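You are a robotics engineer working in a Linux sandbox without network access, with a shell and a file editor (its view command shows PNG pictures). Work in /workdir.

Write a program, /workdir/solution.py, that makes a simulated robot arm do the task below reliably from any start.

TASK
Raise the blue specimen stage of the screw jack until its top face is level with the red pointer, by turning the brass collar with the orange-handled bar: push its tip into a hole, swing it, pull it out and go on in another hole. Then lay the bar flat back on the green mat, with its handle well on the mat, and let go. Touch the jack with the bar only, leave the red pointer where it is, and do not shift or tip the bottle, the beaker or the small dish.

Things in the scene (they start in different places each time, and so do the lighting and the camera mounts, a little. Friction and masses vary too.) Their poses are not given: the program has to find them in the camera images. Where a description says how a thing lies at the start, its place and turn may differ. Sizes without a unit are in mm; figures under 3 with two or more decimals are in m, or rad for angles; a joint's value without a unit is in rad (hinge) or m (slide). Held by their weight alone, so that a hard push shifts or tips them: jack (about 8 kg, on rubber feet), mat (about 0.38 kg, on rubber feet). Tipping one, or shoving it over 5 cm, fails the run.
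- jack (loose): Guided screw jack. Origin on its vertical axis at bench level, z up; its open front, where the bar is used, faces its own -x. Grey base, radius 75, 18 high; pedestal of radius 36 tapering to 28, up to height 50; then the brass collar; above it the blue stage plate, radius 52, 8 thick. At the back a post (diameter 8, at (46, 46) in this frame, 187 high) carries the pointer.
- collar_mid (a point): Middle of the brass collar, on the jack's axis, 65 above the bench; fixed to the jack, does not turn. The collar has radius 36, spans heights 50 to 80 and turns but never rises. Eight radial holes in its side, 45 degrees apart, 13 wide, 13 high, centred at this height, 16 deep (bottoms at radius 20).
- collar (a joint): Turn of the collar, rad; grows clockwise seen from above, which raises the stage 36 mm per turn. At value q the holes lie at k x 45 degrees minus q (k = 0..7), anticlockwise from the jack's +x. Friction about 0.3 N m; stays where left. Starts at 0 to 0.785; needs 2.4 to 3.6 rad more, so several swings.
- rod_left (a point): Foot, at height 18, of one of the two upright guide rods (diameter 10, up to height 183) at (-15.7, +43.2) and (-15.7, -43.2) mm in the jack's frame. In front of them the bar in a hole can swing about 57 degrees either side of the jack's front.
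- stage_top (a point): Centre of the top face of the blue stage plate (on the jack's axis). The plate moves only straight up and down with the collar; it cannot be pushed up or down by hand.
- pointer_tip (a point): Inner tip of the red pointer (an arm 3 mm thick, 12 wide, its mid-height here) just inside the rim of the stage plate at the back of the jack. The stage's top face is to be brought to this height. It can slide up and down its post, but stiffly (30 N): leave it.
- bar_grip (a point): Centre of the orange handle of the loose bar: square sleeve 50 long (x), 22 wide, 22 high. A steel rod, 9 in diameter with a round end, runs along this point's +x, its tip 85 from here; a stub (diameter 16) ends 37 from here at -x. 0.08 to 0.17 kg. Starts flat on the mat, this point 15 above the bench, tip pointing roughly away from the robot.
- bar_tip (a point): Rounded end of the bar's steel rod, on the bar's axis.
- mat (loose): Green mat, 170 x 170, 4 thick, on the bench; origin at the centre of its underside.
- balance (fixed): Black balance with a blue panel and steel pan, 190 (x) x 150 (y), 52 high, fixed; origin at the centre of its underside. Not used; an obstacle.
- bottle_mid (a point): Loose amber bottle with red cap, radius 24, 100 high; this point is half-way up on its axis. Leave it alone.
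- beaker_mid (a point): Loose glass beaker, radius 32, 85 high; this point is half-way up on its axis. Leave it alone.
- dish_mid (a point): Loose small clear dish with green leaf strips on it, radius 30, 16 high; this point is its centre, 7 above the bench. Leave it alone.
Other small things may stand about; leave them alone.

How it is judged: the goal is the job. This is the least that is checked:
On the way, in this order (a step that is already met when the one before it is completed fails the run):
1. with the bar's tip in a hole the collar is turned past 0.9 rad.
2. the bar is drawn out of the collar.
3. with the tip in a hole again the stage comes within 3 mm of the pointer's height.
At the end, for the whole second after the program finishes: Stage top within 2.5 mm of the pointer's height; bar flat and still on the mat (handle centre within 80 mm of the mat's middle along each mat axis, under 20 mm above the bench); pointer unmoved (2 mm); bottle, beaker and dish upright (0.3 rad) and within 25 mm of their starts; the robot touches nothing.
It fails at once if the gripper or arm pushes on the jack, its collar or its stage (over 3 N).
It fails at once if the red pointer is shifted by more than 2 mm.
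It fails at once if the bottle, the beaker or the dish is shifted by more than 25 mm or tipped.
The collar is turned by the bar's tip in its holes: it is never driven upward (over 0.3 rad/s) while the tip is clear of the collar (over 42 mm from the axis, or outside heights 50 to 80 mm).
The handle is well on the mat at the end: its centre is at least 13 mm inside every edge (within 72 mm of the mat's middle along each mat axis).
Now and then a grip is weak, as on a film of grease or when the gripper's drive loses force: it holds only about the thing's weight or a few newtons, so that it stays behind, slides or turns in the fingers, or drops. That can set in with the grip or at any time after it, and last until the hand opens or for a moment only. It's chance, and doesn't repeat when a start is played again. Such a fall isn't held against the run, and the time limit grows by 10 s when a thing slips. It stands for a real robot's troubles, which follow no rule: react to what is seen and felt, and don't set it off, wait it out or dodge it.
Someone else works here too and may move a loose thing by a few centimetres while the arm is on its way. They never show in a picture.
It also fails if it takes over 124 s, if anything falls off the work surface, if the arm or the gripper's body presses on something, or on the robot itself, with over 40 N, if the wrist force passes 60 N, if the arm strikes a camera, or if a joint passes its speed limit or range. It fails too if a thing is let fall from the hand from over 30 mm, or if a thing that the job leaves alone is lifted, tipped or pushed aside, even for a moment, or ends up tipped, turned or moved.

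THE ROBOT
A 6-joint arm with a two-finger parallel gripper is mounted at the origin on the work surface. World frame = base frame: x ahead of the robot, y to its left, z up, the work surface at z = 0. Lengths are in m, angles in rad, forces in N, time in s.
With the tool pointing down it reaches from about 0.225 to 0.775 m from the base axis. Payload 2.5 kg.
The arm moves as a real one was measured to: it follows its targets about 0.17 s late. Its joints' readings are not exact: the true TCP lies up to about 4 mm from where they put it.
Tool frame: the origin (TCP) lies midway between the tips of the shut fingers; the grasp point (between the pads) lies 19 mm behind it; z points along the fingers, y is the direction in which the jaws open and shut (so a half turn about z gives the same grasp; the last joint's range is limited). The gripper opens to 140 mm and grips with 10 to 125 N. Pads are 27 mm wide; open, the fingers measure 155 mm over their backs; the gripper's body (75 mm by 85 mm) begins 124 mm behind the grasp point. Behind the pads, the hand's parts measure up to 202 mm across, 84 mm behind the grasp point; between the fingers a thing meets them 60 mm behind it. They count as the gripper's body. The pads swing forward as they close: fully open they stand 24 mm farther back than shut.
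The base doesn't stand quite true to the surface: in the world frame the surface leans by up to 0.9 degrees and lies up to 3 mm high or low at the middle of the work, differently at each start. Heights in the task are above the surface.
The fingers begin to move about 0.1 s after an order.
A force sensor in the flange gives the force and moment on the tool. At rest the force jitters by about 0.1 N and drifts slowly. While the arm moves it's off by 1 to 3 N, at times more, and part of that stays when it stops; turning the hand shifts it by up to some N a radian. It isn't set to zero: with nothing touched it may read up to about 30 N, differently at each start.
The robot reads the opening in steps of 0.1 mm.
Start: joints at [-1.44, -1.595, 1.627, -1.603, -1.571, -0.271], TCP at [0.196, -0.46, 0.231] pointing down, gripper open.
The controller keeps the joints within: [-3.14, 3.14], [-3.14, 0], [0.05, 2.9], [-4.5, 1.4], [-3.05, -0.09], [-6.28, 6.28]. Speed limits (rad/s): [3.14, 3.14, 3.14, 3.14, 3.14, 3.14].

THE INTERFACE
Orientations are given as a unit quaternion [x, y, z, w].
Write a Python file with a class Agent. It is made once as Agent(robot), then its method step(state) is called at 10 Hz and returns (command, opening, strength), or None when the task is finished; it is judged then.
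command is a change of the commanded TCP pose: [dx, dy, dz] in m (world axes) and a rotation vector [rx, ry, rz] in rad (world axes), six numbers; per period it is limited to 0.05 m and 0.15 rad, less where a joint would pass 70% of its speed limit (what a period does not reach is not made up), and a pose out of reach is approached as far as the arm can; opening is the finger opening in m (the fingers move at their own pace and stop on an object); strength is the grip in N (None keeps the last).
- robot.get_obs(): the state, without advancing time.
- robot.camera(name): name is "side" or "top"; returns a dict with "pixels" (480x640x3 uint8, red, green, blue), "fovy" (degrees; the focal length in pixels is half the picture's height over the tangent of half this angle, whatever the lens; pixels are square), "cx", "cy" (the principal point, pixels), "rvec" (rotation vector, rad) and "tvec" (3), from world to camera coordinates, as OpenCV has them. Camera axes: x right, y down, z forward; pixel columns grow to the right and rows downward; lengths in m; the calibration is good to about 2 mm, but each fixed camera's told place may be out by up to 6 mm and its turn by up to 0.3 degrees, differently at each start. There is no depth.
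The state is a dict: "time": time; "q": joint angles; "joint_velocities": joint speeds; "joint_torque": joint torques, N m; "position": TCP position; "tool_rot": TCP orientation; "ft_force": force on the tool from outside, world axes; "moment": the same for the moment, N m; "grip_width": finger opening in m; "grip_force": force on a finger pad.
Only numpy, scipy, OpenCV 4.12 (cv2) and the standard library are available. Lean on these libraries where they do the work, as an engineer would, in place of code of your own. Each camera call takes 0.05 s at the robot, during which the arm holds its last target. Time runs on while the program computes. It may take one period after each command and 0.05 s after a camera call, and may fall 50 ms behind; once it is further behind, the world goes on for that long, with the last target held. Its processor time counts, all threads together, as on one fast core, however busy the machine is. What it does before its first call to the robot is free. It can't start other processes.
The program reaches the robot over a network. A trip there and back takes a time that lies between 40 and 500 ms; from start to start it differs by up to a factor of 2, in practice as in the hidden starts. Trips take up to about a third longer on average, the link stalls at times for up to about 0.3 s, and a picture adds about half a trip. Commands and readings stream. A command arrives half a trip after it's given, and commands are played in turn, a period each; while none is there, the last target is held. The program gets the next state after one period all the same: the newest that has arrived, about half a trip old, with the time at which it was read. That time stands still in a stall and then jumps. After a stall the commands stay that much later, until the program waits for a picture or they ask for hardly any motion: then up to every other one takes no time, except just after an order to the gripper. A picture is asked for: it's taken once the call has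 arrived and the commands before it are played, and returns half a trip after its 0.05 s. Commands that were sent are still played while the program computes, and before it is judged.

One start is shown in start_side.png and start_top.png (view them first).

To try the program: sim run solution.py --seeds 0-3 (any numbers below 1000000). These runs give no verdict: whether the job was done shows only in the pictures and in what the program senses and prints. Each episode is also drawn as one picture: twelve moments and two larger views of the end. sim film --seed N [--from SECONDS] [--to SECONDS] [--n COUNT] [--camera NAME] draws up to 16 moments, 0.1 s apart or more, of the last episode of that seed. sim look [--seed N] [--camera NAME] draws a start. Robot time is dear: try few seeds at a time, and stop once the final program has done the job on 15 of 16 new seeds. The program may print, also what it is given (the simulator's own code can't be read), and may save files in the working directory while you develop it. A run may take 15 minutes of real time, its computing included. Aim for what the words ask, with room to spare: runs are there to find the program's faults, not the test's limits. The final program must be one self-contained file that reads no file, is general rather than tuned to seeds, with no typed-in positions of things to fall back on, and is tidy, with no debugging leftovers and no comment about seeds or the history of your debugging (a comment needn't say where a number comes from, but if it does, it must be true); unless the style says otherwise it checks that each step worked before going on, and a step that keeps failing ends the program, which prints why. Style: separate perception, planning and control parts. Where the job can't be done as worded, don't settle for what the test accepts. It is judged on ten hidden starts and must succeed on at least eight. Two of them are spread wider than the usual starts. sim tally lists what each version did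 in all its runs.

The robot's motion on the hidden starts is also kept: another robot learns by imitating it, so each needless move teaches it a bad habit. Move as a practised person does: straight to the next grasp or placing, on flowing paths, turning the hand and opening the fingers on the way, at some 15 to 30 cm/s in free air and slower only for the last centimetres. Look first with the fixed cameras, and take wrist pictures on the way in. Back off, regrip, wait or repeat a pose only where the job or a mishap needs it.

View /workdir/start_side.png

View /workdir/start_top.png

```bash
cd /workdir; ls -la; sim --help; sim run --help; sim look --help; sim film --help; nproc; python3 -V
```

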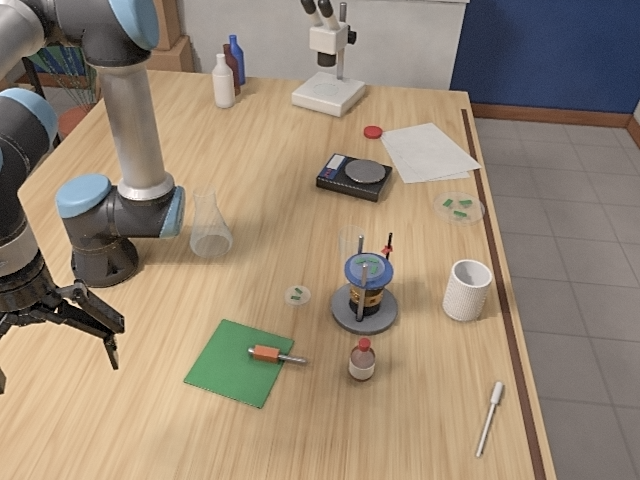

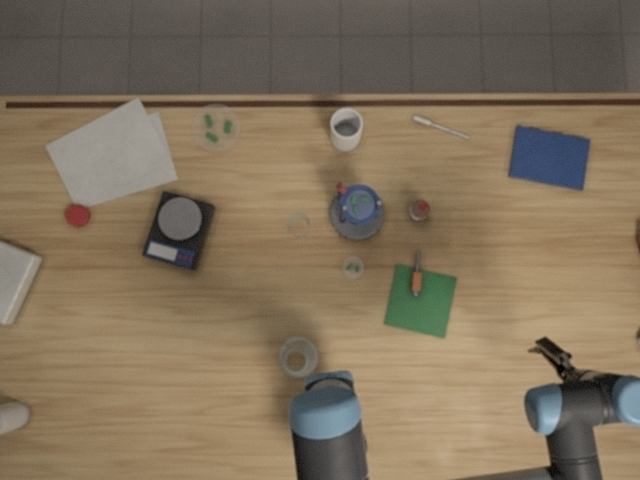

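```text
total 796
drwxr-xr-x  3 agent agent   4096 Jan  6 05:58 .
drwxr-xr-x 23 root  root    4096 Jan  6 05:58 ..
drwxr-xr-x  2 agent agent   4096 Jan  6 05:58 pics
-rw-r--r--  1 agent agent 419247 Jan  1  1970 start_side.png
-rw-r--r--  1 agent agent 376976 Jan  1  1970 start_top.png
usage: sim [-h] {run,look,film,tally} ...

positional arguments:
  {run,look,film,tally}

options:
  -h, --help            show this help message and exit
usage: sim run [-h] [--seeds SEEDS] [--film] program

positional arguments:
  program

options:
  -h, --help     show this help message and exit
  --seeds SEEDS
  --film
usage: sim look [-h] [--seed SEED] [--camera CAMERA]

options:
  -h, --help       show this help message and exit
  --seed SEED
  --camera CAMERA
usage: sim film [-h] [--seed SEED] [--from START] [--to STOP] [--n N]
                [--camera CAMERA]

options:
  -h, --help       show this help message and exit
  --seed SEED
  --from START
  --to STOP
  --n N
  --camera CAMERA
4
Python 3.13.15
```

```bash
cd /workdir; mkdir -p data; cat > cap.py <<'E'
import numpy as np, pickle, time, os
class Agent:
    def __init__(s, robot):
        s.r=robot
    def step(s, st):
        out={'st':st}
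        for n in ('side','top'):
            out[n]=[s.r.camera(n) for i in range(2)]
            print(n,{k:v for k,v in out[n][0].items() if k!='pixels'}, s.r.get_obs()['time'])
        print(st)
        k=len(os.listdir('/workdir/data'))
        pickle.dump(out,open('/workdir/data/c_%d.pkl'%(time.time()*1000),'wb'))
        return None
E
time sim run cap.py --seeds 0-3; ls data pics; time sim look --seed 5
```

```text
seed 0: ran (3.14 s)
  peaks (forces smoothed over 0.04 s; joint_speed as a share of its limit): {'wrist_N': 0.02, 'joint_speed': 0.0}
  printed:
    side {'fovy': 49.46601555368833, 'cx': 318.1332608664822, 'cy': 238.3286816768471, 'rvec': array([ 2.28387012,  0.09546359, -0.03401322]), 'tvec': array([-0.51425906,  0.0677591 ,  1.22270752])} 0.7917
    top {'fovy': 46.91128680141635, 'cx': 320.14921354051614, 'cy': 246.9574685742275, 'rvec': array([ 2.14918137, -2.16591671,  0.12001935]), 'tvec': array([0.02361284, 0.52181382, 1.46886517])} 1.7167
    {'time': 0.0, 'q': array([-1.4403  , -1.5945  ,  1.6272  , -1.6035  , -1.5708  , -0.271308]), 'joint_velocities': array([ 4.10667468e-04, -1.89800906e-04, -8.93569500e-04,  5.87380539e-05,
           -4.94595230e-04, -7.57612954e-05]), 'joint_torque': array([-1.14495852e-01, -2.23043538e+01, -2.37223696e+01, -2.69634336e+00,
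           -1.73090200e-02,  1.60945315e-02]), 'position': array([ 0.19554364, -0.46018598,  0.23119886]), 'tool_rot': array([ 8.33990288e-01, -5.51779121e-01, -1.82717434e-07,  2.59091339e-06]), 'ft_force': array([ 3.23529288,  5.62669748, -9.38698347]), 'moment': array([ 0.18123166, -0.02310483,  0.04990493]), 'grip_force': 0.0, 'grip_width': 0.14003000000000002}
seed 1: ran (3.07 s)
  peaks (forces smoothed over 0.04 s; joint_speed as a share of its limit): {'wrist_N': 0.03, 'joint_speed': 0.0}
  printed:
    side {'fovy': 49.46601555368833, 'cx': 318.1332608664822, 'cy': 238.3286816768471, 'rvec': array([ 2.30656422,  0.04806903, -0.06821088]), 'tvec': array([-0.51043047,  0.09446251,  1.22556437])} 0.725
    top {'fovy': 46.91128680141635, 'cx': 320.14921354051614, 'cy': 246.9574685742275, 'rvec': array([ 2.14037322, -2.18418511,  0.12018152]), 'tvec': array([0.04641969, 0.51749438, 1.49160941])} 1.6417
    {'time': 0.0, 'q': array([-1.4403  , -1.5945  ,  1.6272  , -1.6035  , -1.5708  , -0.271296]), 'joint_velocities': array([-4.19274944e-04,  9.88918246e-05, -8.68716534e-04,  8.24553678e-05,
            5.02974080e-04,  5.44344786e-04]), 'joint_torque': array([  0.31891153, -22.68017448, -23.68085143,  -2.67588726,
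             0.05222541,   0.03728673]), 'position': array([ 0.19554364, -0.46018598,  0.23119886]), 'tool_rot': array([ 8.33986978e-01, -5.51784125e-01, -1.82701888e-07,  2.59091449e-06]), 'ft_force': array([ 0.67448199, -5.78585158, -2.43194005]), 'moment': array([0.02287394, 0.00913849, 0.00513399]), 'grip_force': 0.0, 'grip_width': 0.14003000000000002}
seed 2: ran (3.29 s)
  peaks (forces smoothed over 0.04 s; joint_speed as a share of its limit): {'wrist_N': 0.03, 'joint_speed': 0.0}
  printed:
    side {'fovy': 49.46601555368833, 'cx': 318.1332608664822, 'cy': 238.3286816768471, 'rvec': array([ 2.32157456,  0.0870989 , -0.01760183]), 'tvec': array([-0.52595501,  0.057239  ,  1.2266375 ])} 0.825
    top {'fovy': 46.91128680141635, 'cx': 320.14921354051614, 'cy': 246.9574685742275, 'rvec': array([ 2.17801501, -2.14513408,  0.14672034]), 'tvec': array([0.01203117, 0.52547679, 1.48930737])} 1.85
    {'time': 0.0, 'q': array([-1.4403  , -1.5945  ,  1.6272  , -1.6035  , -1.5708  , -0.271296]), 'joint_velocities': array([-7.08290441e-04, -5.95729614e-04,  7.95731717e-05,  8.99074763e-04,
            6.10078156e-05, -4.91994827e-04]), 'joint_torque': array([-2.14897365e-01, -2.23193438e+01, -2.37272385e+01, -2.70056341e+00,
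           -1.99061550e-02, -2.88536611e-02]), 'position': array([ 0.19554364, -0.46018598,  0.23119886]), 'tool_rot': array([ 8.33986978e-01, -5.51784125e-01, -1.82701888e-07,  2.59091449e-06]), 'ft_force': array([-0.24718302, -1.8580106 , -8.16789626]), 'moment': array([ 0.0522743 , -0.11938044,  0.02730582]), 'grip_force': 0.0, 'grip_width': 0.14003000000000002}
seed 3: ran (3.06 s)
  peaks (forces smoothed over 0.04 s; joint_speed as a share of its limit): {'wrist_N': 0.03, 'joint_speed': 0.0}
  printed:
    side {'fovy': 49.46601555368833, 'cx': 318.1332608664822, 'cy': 238.3286816768471, 'rvec': array([ 2.30029705,  0.09670043, -0.01215836]), 'tvec': array([-0.50170904,  0.06353012,  1.19407363])} 0.7583
    top {'fovy': 46.91128680141635, 'cx': 320.14921354051614, 'cy': 246.9574685742275, 'rvec': array([ 2.18319265, -2.13372364,  0.11005089]), 'tvec': array([0.03350976, 0.50061096, 1.4929987 ])} 1.6083
    {'time': 0.0, 'q': array([-1.4403  , -1.5945  ,  1.6272  , -1.6035  , -1.5708  , -0.271296]), 'joint_velocities': array([-6.09667338e-04,  2.09505869e-04,  9.14100293e-05,  8.02925465e-04,
           -1.39495814e-04, -4.25334808e-04]), 'joint_torque': array([-3.80098463e-01, -2.27025138e+01, -2.37160810e+01, -2.64112522e+00,
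           -2.23093370e-02, -5.78173163e-03]), 'position': array([ 0.19554364, -0.46018598,  0.23119886]), 'tool_rot': array([ 8.33986978e-01, -5.51784125e-01, -1.82701888e-07,  2.59091449e-06]), 'ft_force': array([2.78405881, 0.27309826, 0.81528253]), 'moment': array([-0.01271626, -0.03532069,  0.03032123]), 'grip_force': 0.0, 'grip_width': 0.14003000000000002}
4 run
data:
c_1799215134621.pkl
c_1799215134722.pkl
c_1799215134732.pkl
c_1799215134760.pkl

pics:
picture: /workdir/pics/look_1.png

real	0m7.385s
user	0m0.030s
sys	0m0.004s

real	0m2.343s
user	0m0.031s
sys	0m0.000s
```

```bash
cd /workdir; sed -i 's/range(2)/range(1)/; /print(st)/d; s/print(n,.*/print(n,out[n][0]["tvec"])/; s/%(time.time()\*1000)/%(abs(out["side"][0]["tvec"][0])*1e8)/' cap.py; sim run cap.py --seeds 4-15 > cap.log; cat > ren.py <<'E'
import pickle,glob,re,os,numpy as np
known={0:-0.51425906,1:-0.51043047,2:-0.52595501,3:-0.50170904}
t=open('cap.log').read()
for m in re.finditer(r'seed (\d+):.*?side \[\s*(\S+)',t,re.S): known[int(m[1])]=float(m[2])
for f in glob.glob('data/c_*.pkl'):
    d=pickle.load(open(f,'rb')); x=d['side'][0]['tvec'][0]
    s=min(known,key=lambda k:abs(known[k]-x)); os.rename(f,'data/s%d.pkl'%s)
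E
python3 ren.py; ls data
cat > mont.py <<'E'
import pickle,cv2,numpy as np
for n in ('side','top'):
    ims=[pickle.load(open('data/s%d.pkl'%s,'rb'))[n][0]['pixels'] for s in range(12)]
    cv2.imwrite('m_%s.png'%n,np.vstack([np.hstack(ims[i*3:i*3+3]) for i in range(4)])[...,::-1])
E
python3 mont.py
```

View /workdir/m_side.png

View /workdir/m_top.png

```text
s0.pkl
s1.pkl
s10.pkl
s11.pkl
s12.pkl
s13.pkl
s14.pkl
s15.pkl
s2.pkl
s3.pkl
s4.pkl
s5.pkl
s6.pkl
s7.pkl
s8.pkl
s9.pkl
```

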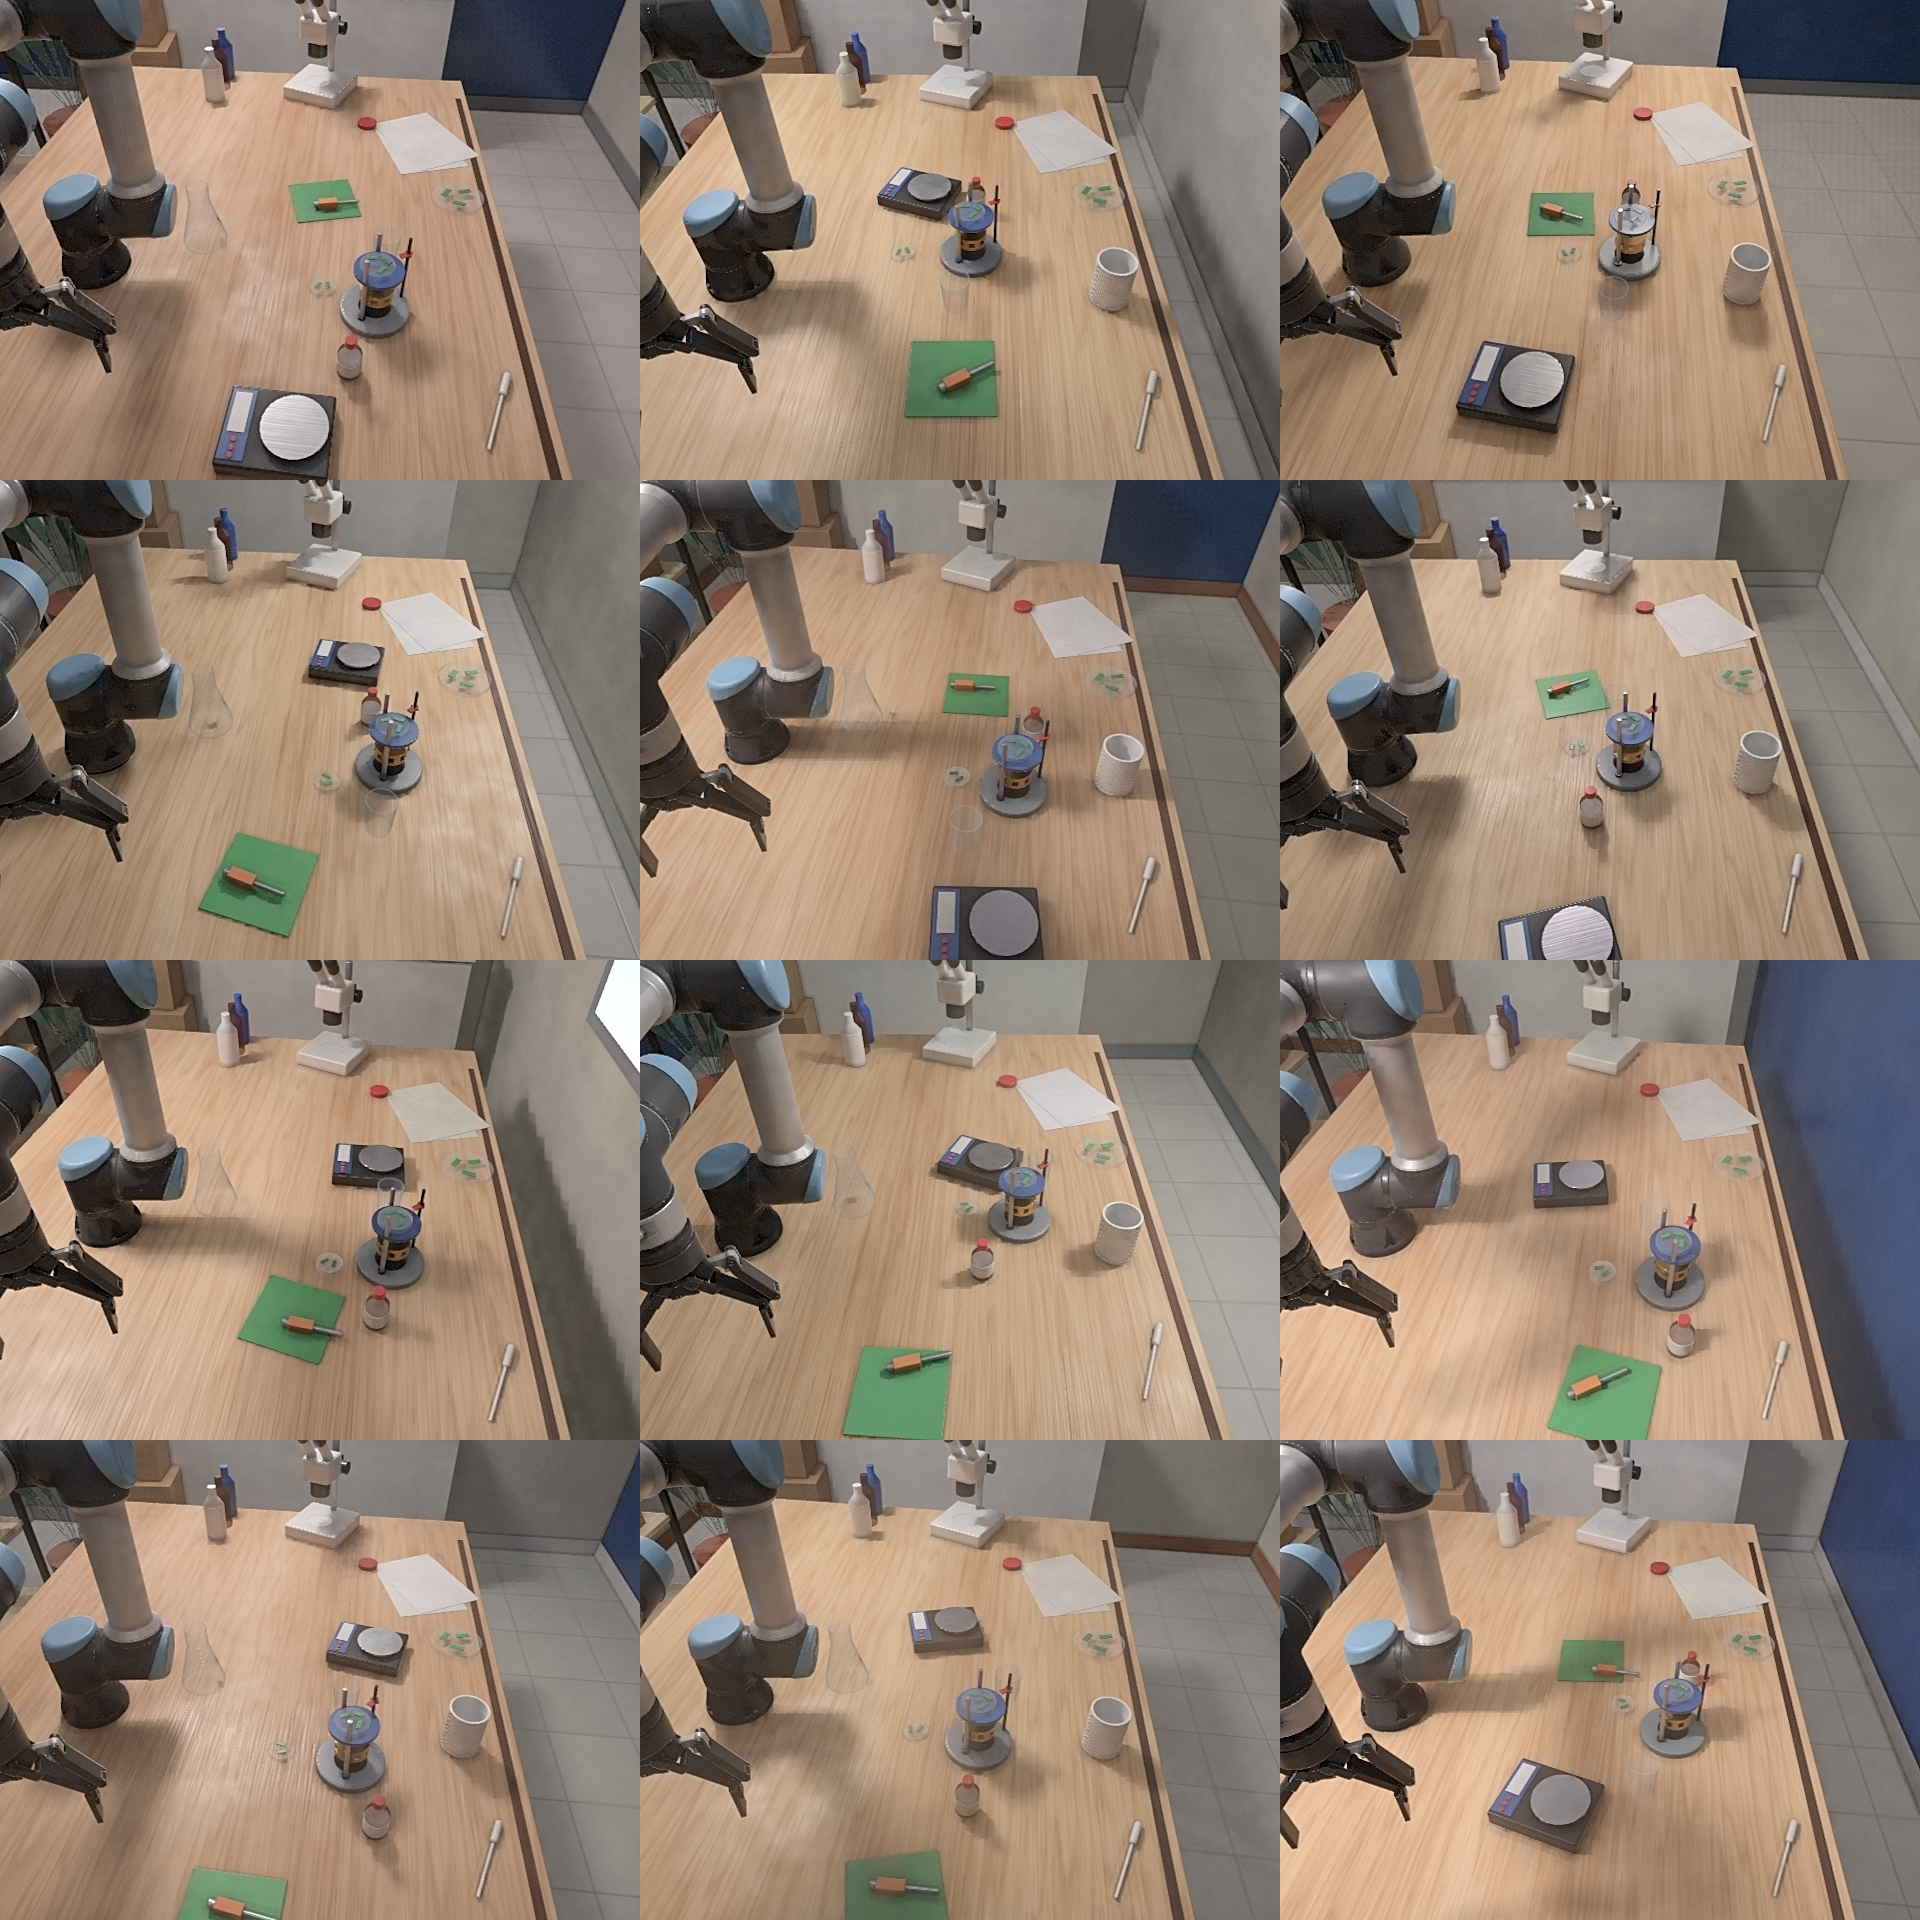

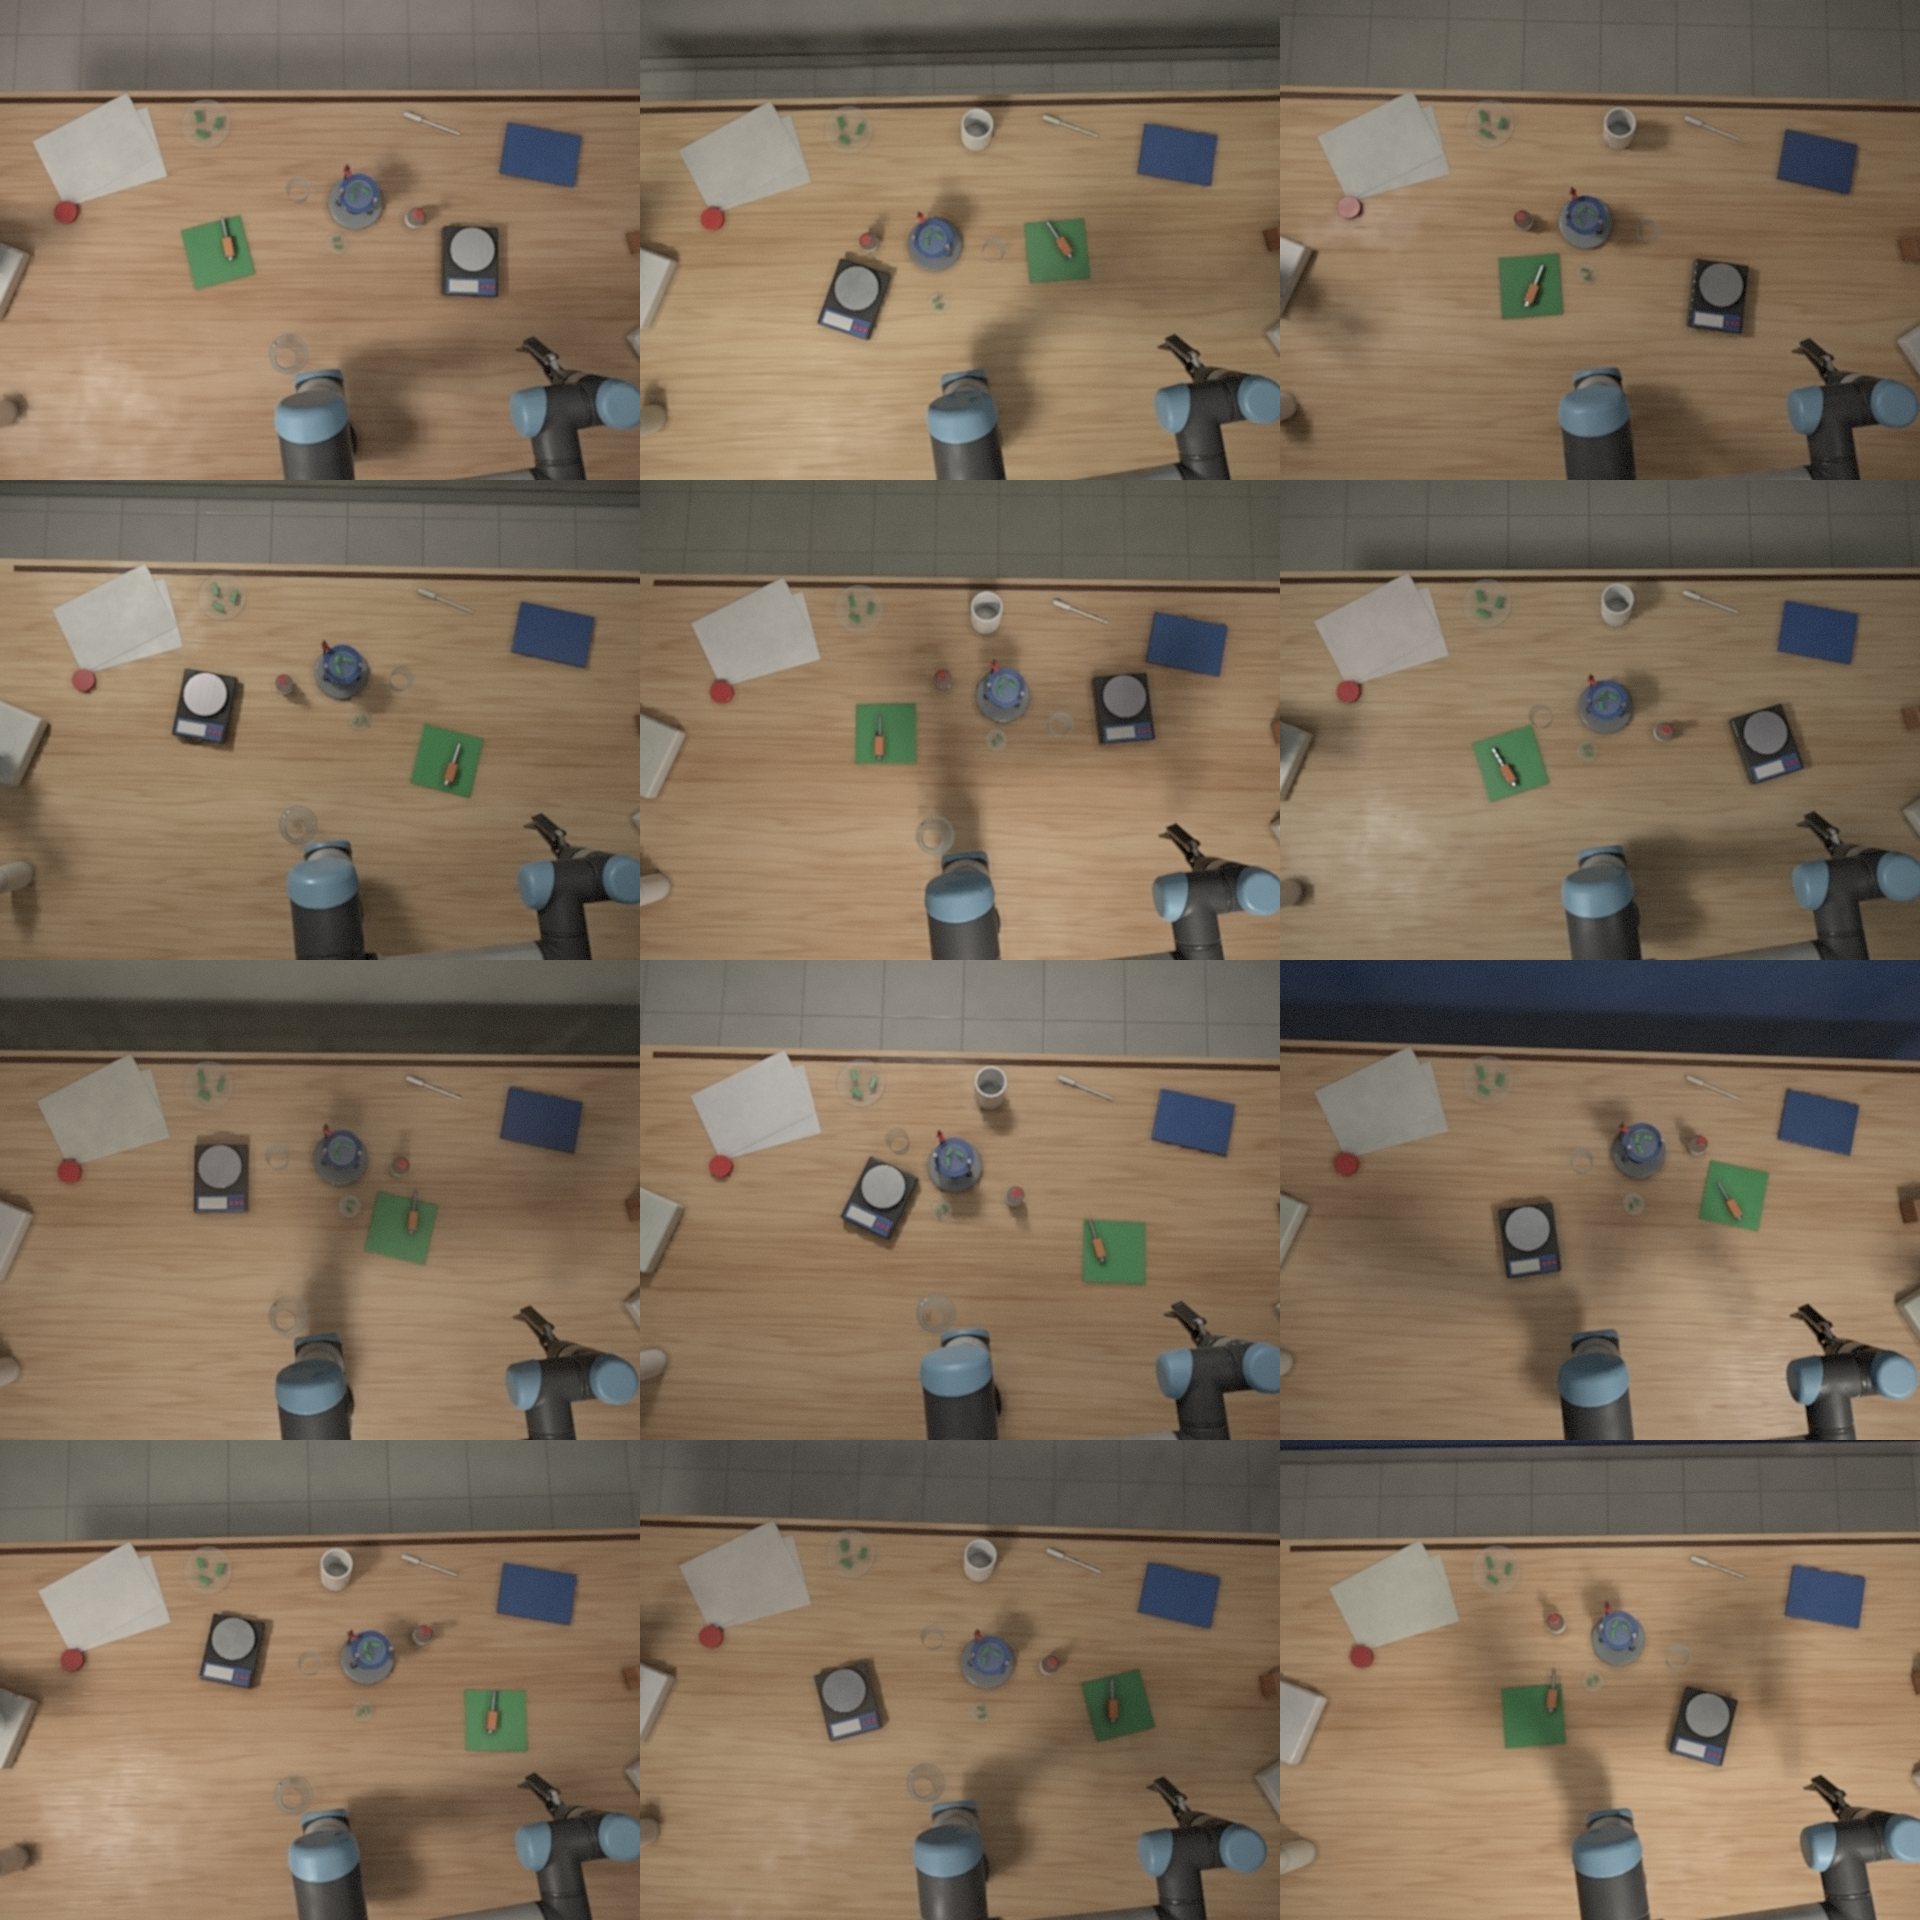

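```bash
cd /workdir; cat > util.py <<'E'
import pickle,cv2,numpy as np
def load(s): return pickle.load(open('data/s%d.pkl'%s,'rb'))
def grid(ims,c):
    ims=list(ims)
    while len(ims)%c: ims.append(ims[0]*0)
    return np.vstack([np.hstack(ims[i:i+c]) for i in range(0,len(ims),c)])
def save(f,im): cv2.imwrite(f,np.ascontiguousarray(im[...,::-1]))
def crop(im,u,v,w,h,k,interp=cv2.INTER_CUBIC):
    M=np.array([[k,0,-k*(u-w/2)],[0,k,-k*(v-h/2)]],float)
    return cv2.warpAffine(im,M,(int(w*k),int(h*k)),flags=interp)
E
cat > z.py <<'E'
from util import *
P=[(378,283),(332,232),(350,232),(392,265),(375,283),(350,262)]
save('z.png',grid([crop(load(s)['side'][0]['pixels'],*P[s],90,115,7) for s in range(6)],3))
P=[(356,198),(295,240),(306,218),(342,188),(363,212),(325,222)]
save('z2.png',grid([crop(load(s)['top'][0]['pixels'],*P[s],80,80,6) for s in range(6)],3))
for n in('side','top'):
  c=load(0)[n][0];R=cv2.Rodrigues(c['rvec'])[0];print(-R.T@c['tvec'],R)
E
python3 z.py
```

View /workdir/z.png

View /workdir/z2.png

```text
[ 0.57730193 -0.83529127  0.85619994] [[ 0.99674609  0.08030861  0.00691043]
 [ 0.05784608 -0.65297248 -0.75516936]
 [-0.05613429  0.75311185 -0.65549331]]
[0.34570797 0.01028168 1.52012907] [[-0.00733773 -0.99994786 -0.00710136]
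 [-0.99304124  0.00812141 -0.11748677]
 [ 0.11753832  0.00618986 -0.99304906]]
```

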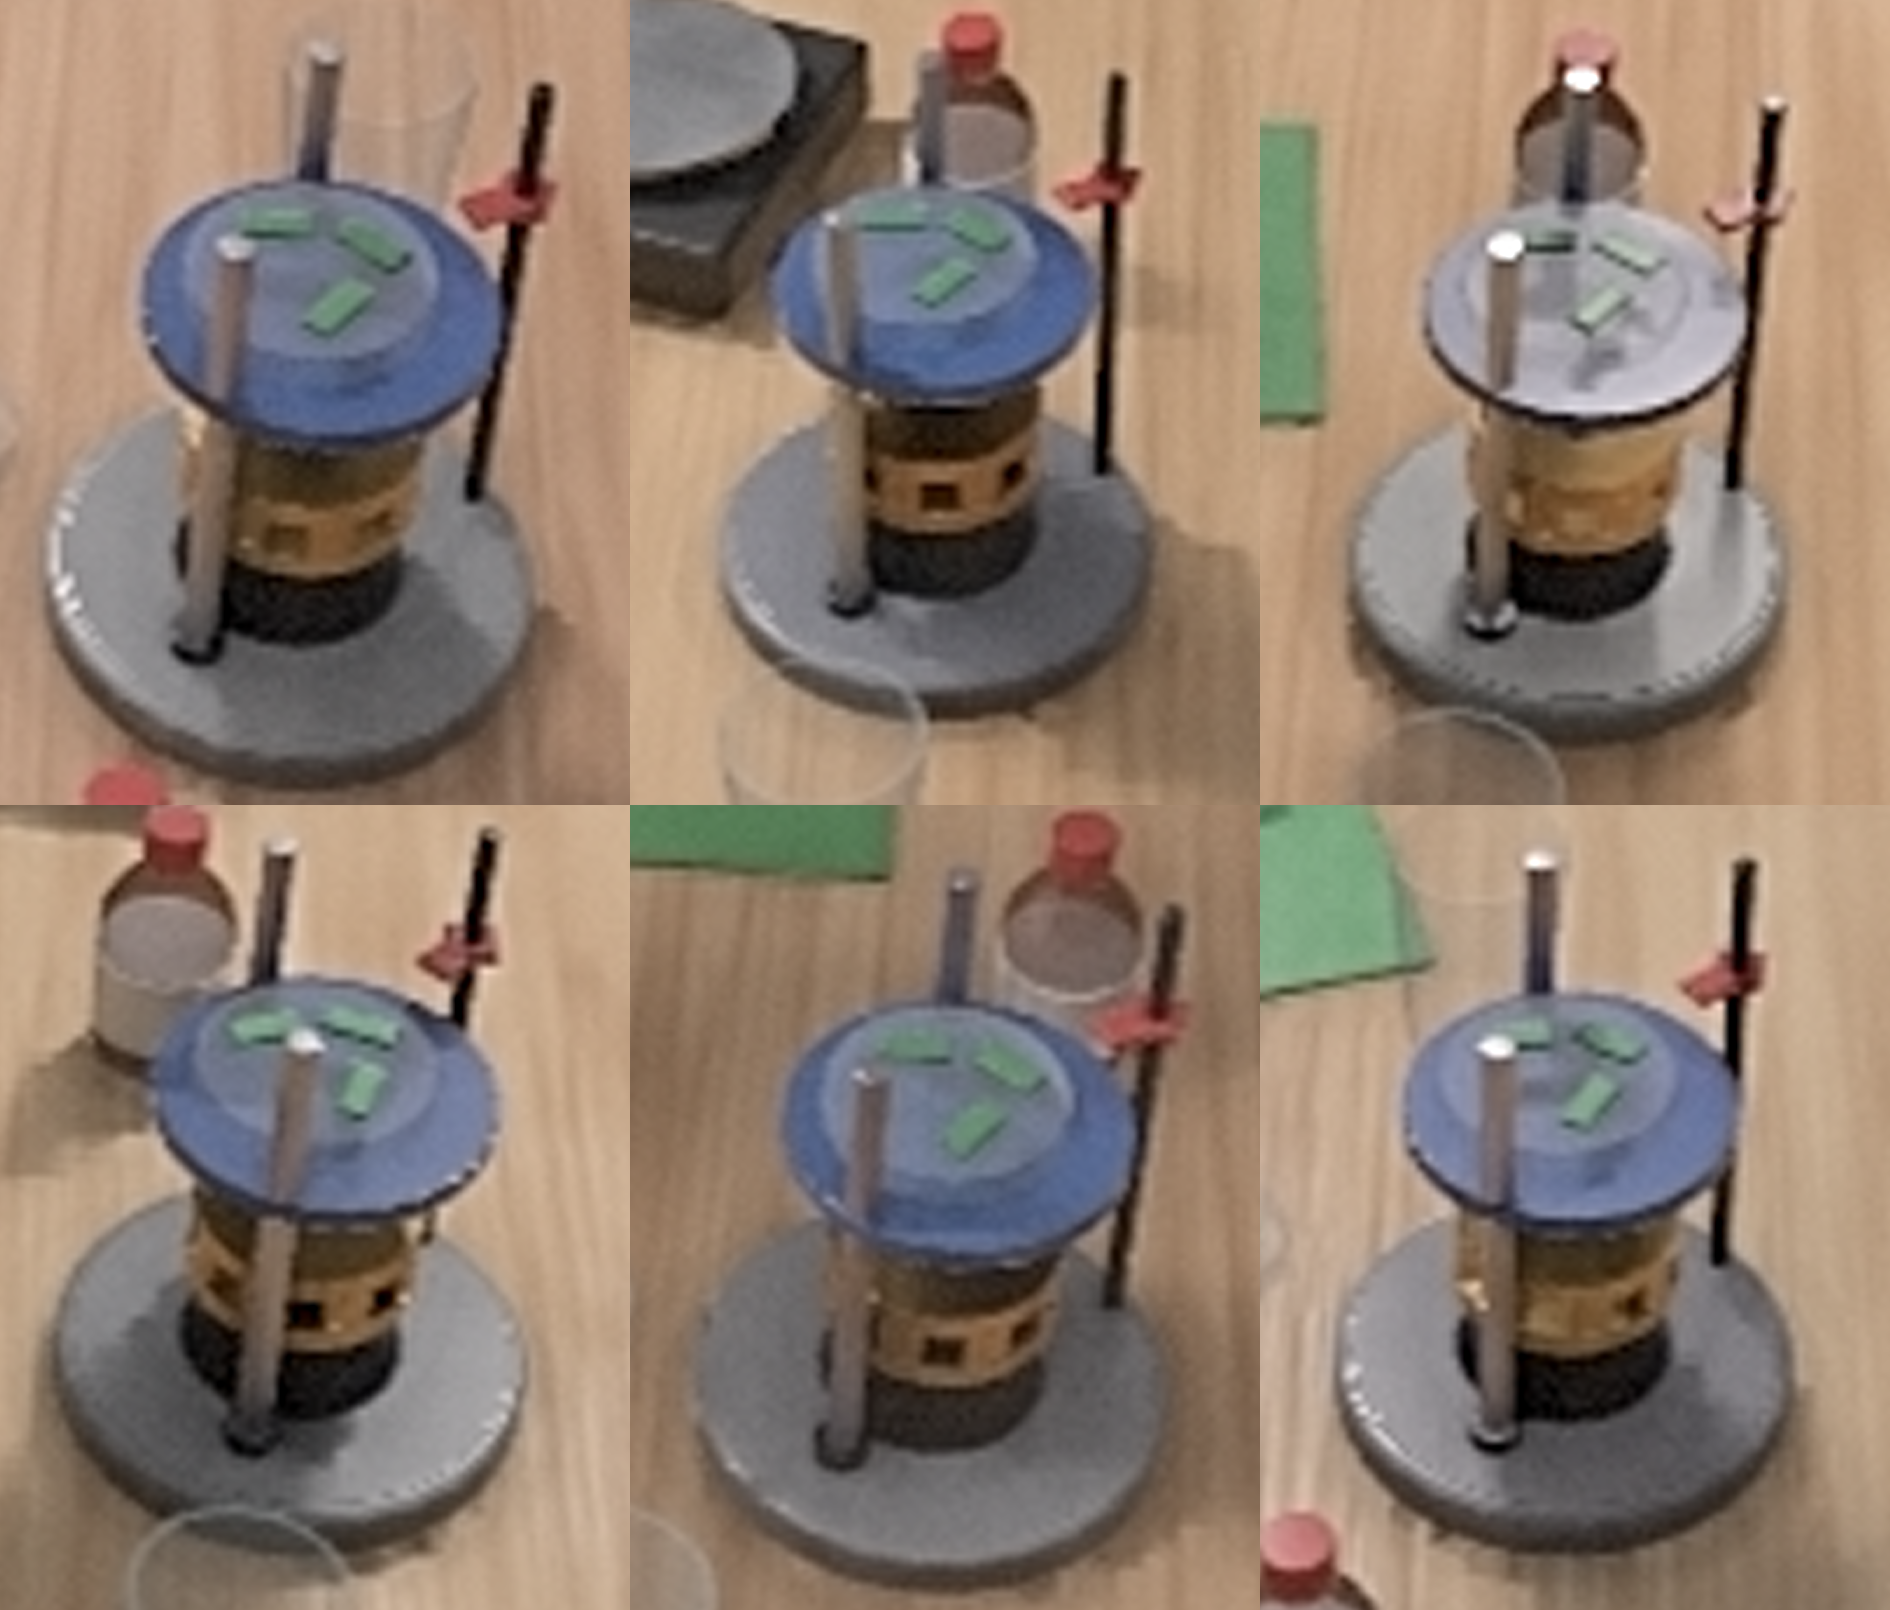

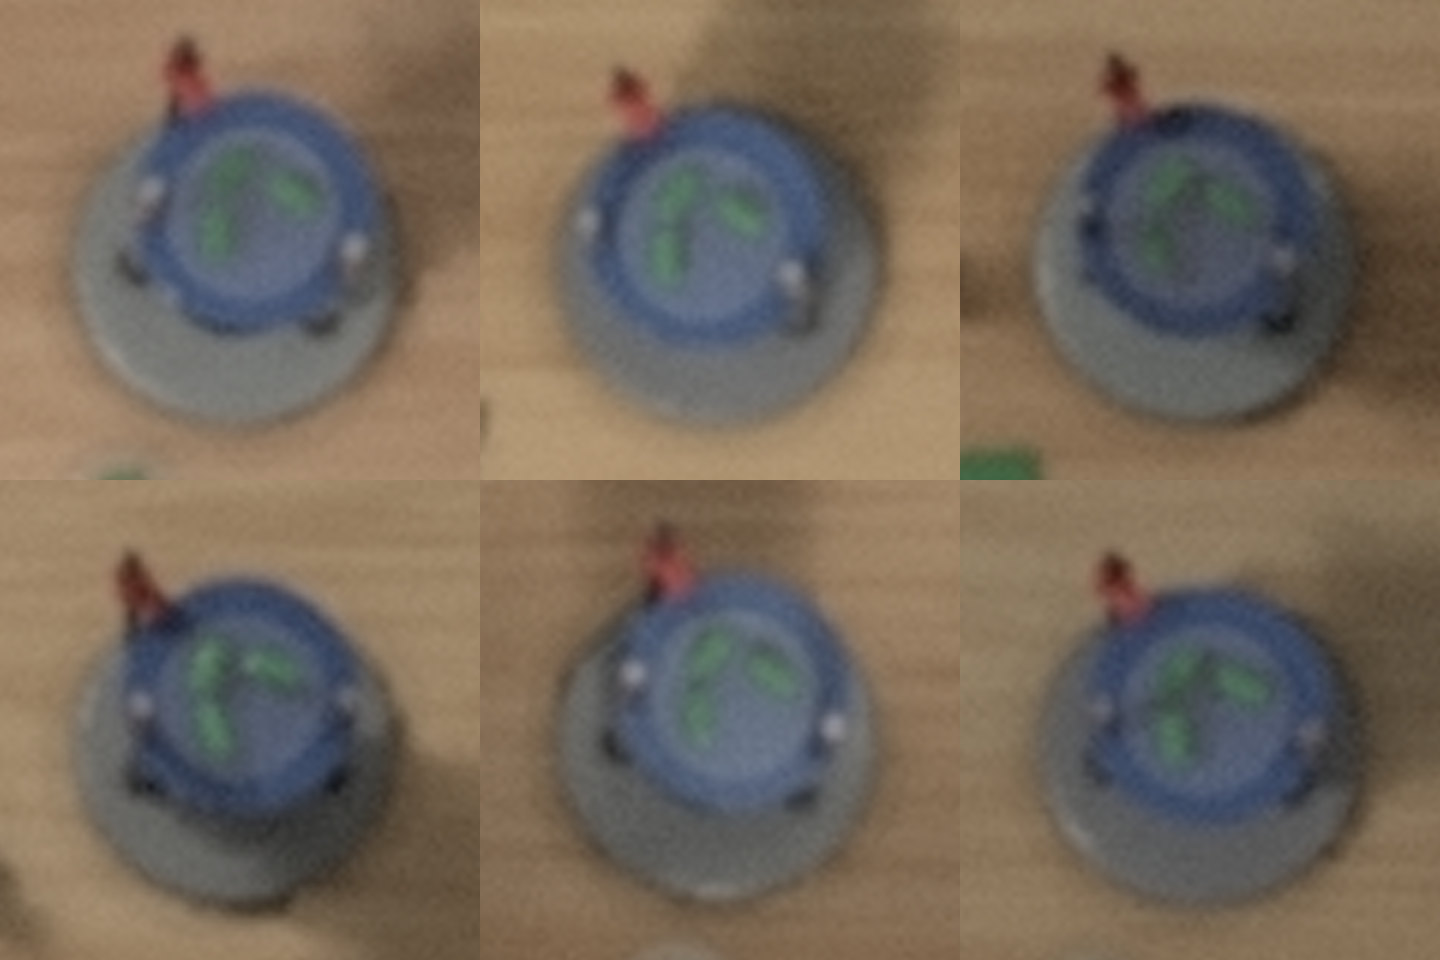

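```bash
cd /workdir; cat > per0.py <<'E'
import cv2, numpy as np, time
from scipy.optimize import least_squares
from scipy.spatial.transform import Rotation as Rot
UP=np.array([0,0,1.])
class View:
    def __init__(s,shot):
        s.rgb=shot['pixels']; s.f=s.rgb.shape[0]/2/np.tan(np.radians(shot['fovy'])/2)
        s.c=np.array([shot['cx'],shot['cy']]); s.R=cv2.Rodrigues(np.asarray(shot['rvec'],float))[0]; s.t=np.asarray(shot['tvec'],float)
        s.eye=-s.R.T@s.t
        s.lab=cv2.cvtColor(s.rgb.astype(np.float32)/255,cv2.COLOR_RGB2Lab)
    def project(s,p):
        q=np.asarray(p)@s.R.T+s.t
        return s.f*q[...,:2]/q[...,2:]+s.c
    def on_plane(s,uv,z):
        uv=np.asarray(uv,float); d=np.concatenate([(uv-s.c)/s.f,np.ones(uv.shape[:-1]+(1,))],-1)@s.R
        return s.eye+d*((z-s.eye[2])/d[...,2:])
    def sample(s,uv,img=None):
        img=s.lab if img is None else img
        m=uv.astype(np.float32).reshape(-1,uv.shape[-2],2)
        o=cv2.remap(img,m,None,cv2.INTER_CUBIC,borderMode=cv2.BORDER_REPLICATE)
        return o.reshape(uv.shape[:-1]+img.shape[2:])
    def plan(s,z,lo=(0.2,-0.65),hi=(0.85,0.65),step=0.003):
        g=np.stack(np.meshgrid(np.arange(lo[0],hi[0],step),np.arange(lo[1],hi[1],step),[z],indexing='ij'),-1)[:,:,0]
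        return g,s.sample(s.project(g))
E
cat > t1.py <<'E'
from util import *; from per0 import *
ims=[]
def disc(r,step=.003,n=36):
    y,x=np.mgrid[-n:n+1,-n:n+1]; return (np.hypot(x,y)*step<r).astype(np.float32)
for s in range(16):
    v=View(load(s)['top'][0]); g,lab=v.plan(0.018)
    med=np.median(lab.reshape(-1,3),0)
    a,b=lab[...,1],lab[...,2]
    nw=np.clip((med[2]*0.8-b)/(med[2]*.5),0,1)
    k=disc(.072);r=disc(.1)-disc(.082)
    sc=cv2.filter2D(nw,-1,k/k.sum()-r/r.sum())
    g2,l2=v.plan(.13); bl=np.clip(-l2[...,2]/10,0,1); k=disc(.05); r=disc(.085)-disc(.06)
    s2=cv2.filter2D(bl,-1,k/k.sum()-r/r.sum())
    i=np.unravel_index((sc+s2).argmax(),sc.shape); m=np.linalg.norm(g-g[i],axis=-1)>.1
    print(s,med,g[i],sc[i],s2[i],(sc+s2)[m].max())
E
python3 t1.py
```

```text
0 [56.4636    7.254787 19.071083] [ 0.65  -0.08   0.018] 0.9773805 0.7669987 0.7937095
1 [57.21073   4.462139 20.43605 ] [0.53  0.106 0.018] 0.99668103 0.80227655 0.78482294
2 [48.872223   5.3634667 18.20813  ] [0.596 0.061 0.018] 0.99006665 0.70152277 0.7736591
3 [53.490047  4.66819  18.802559] [ 0.656 -0.011  0.018] 0.9703096 0.7401898 0.7737358
4 [52.517666   6.0292683 19.171204 ] [ 0.617 -0.077  0.018] 0.9706324 0.7656932 0.77833265
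5 [49.903854   3.2945838 16.83928  ] [0.569 0.004 0.018] 0.9847019 0.7829422 0.82089317
6 [49.907894  5.400505 17.284931] [ 0.665 -0.038  0.018] 0.96273553 0.2954672 0.78445756
7 [52.709972   6.2270274 19.340742 ] [0.635 0.061 0.018] 0.95941275 0.76791924 0.77965516
8 [49.228767  5.29457  17.090733] [ 0.677 -0.092  0.018] 0.9413623 0.6285588 0.7622472
9 [55.152786  7.153385 19.567755] [ 0.611 -0.107  0.018] 0.9703053 0.7087077 0.7679409
10 [49.373573   5.5053287 18.372753 ] [ 0.572 -0.059  0.018] 0.99358594 0.7663025 0.7885179
11 [55.866997   6.5967093 20.70328  ] [ 0.653 -0.008  0.018] 0.9650078 0.73096186 0.7906209
12 [53.690376   5.1507406 17.758686 ] [0.488 0.124 0.018] 0.9824342 0.7189006 0.7628411
13 [50.882576   4.4425755 17.621162 ] [0.596 0.031 0.018] 0.9861666 0.6764136 0.7784457
14 [47.17833   4.131942 16.144176] [ 0.68  -0.068  0.018] 0.91273504 0.67696637 0.77122486
15 [55.225494   3.9384127 17.818619 ] [0.62  0.034 0.018] 0.9738526 0.56272125 0.76252437
```

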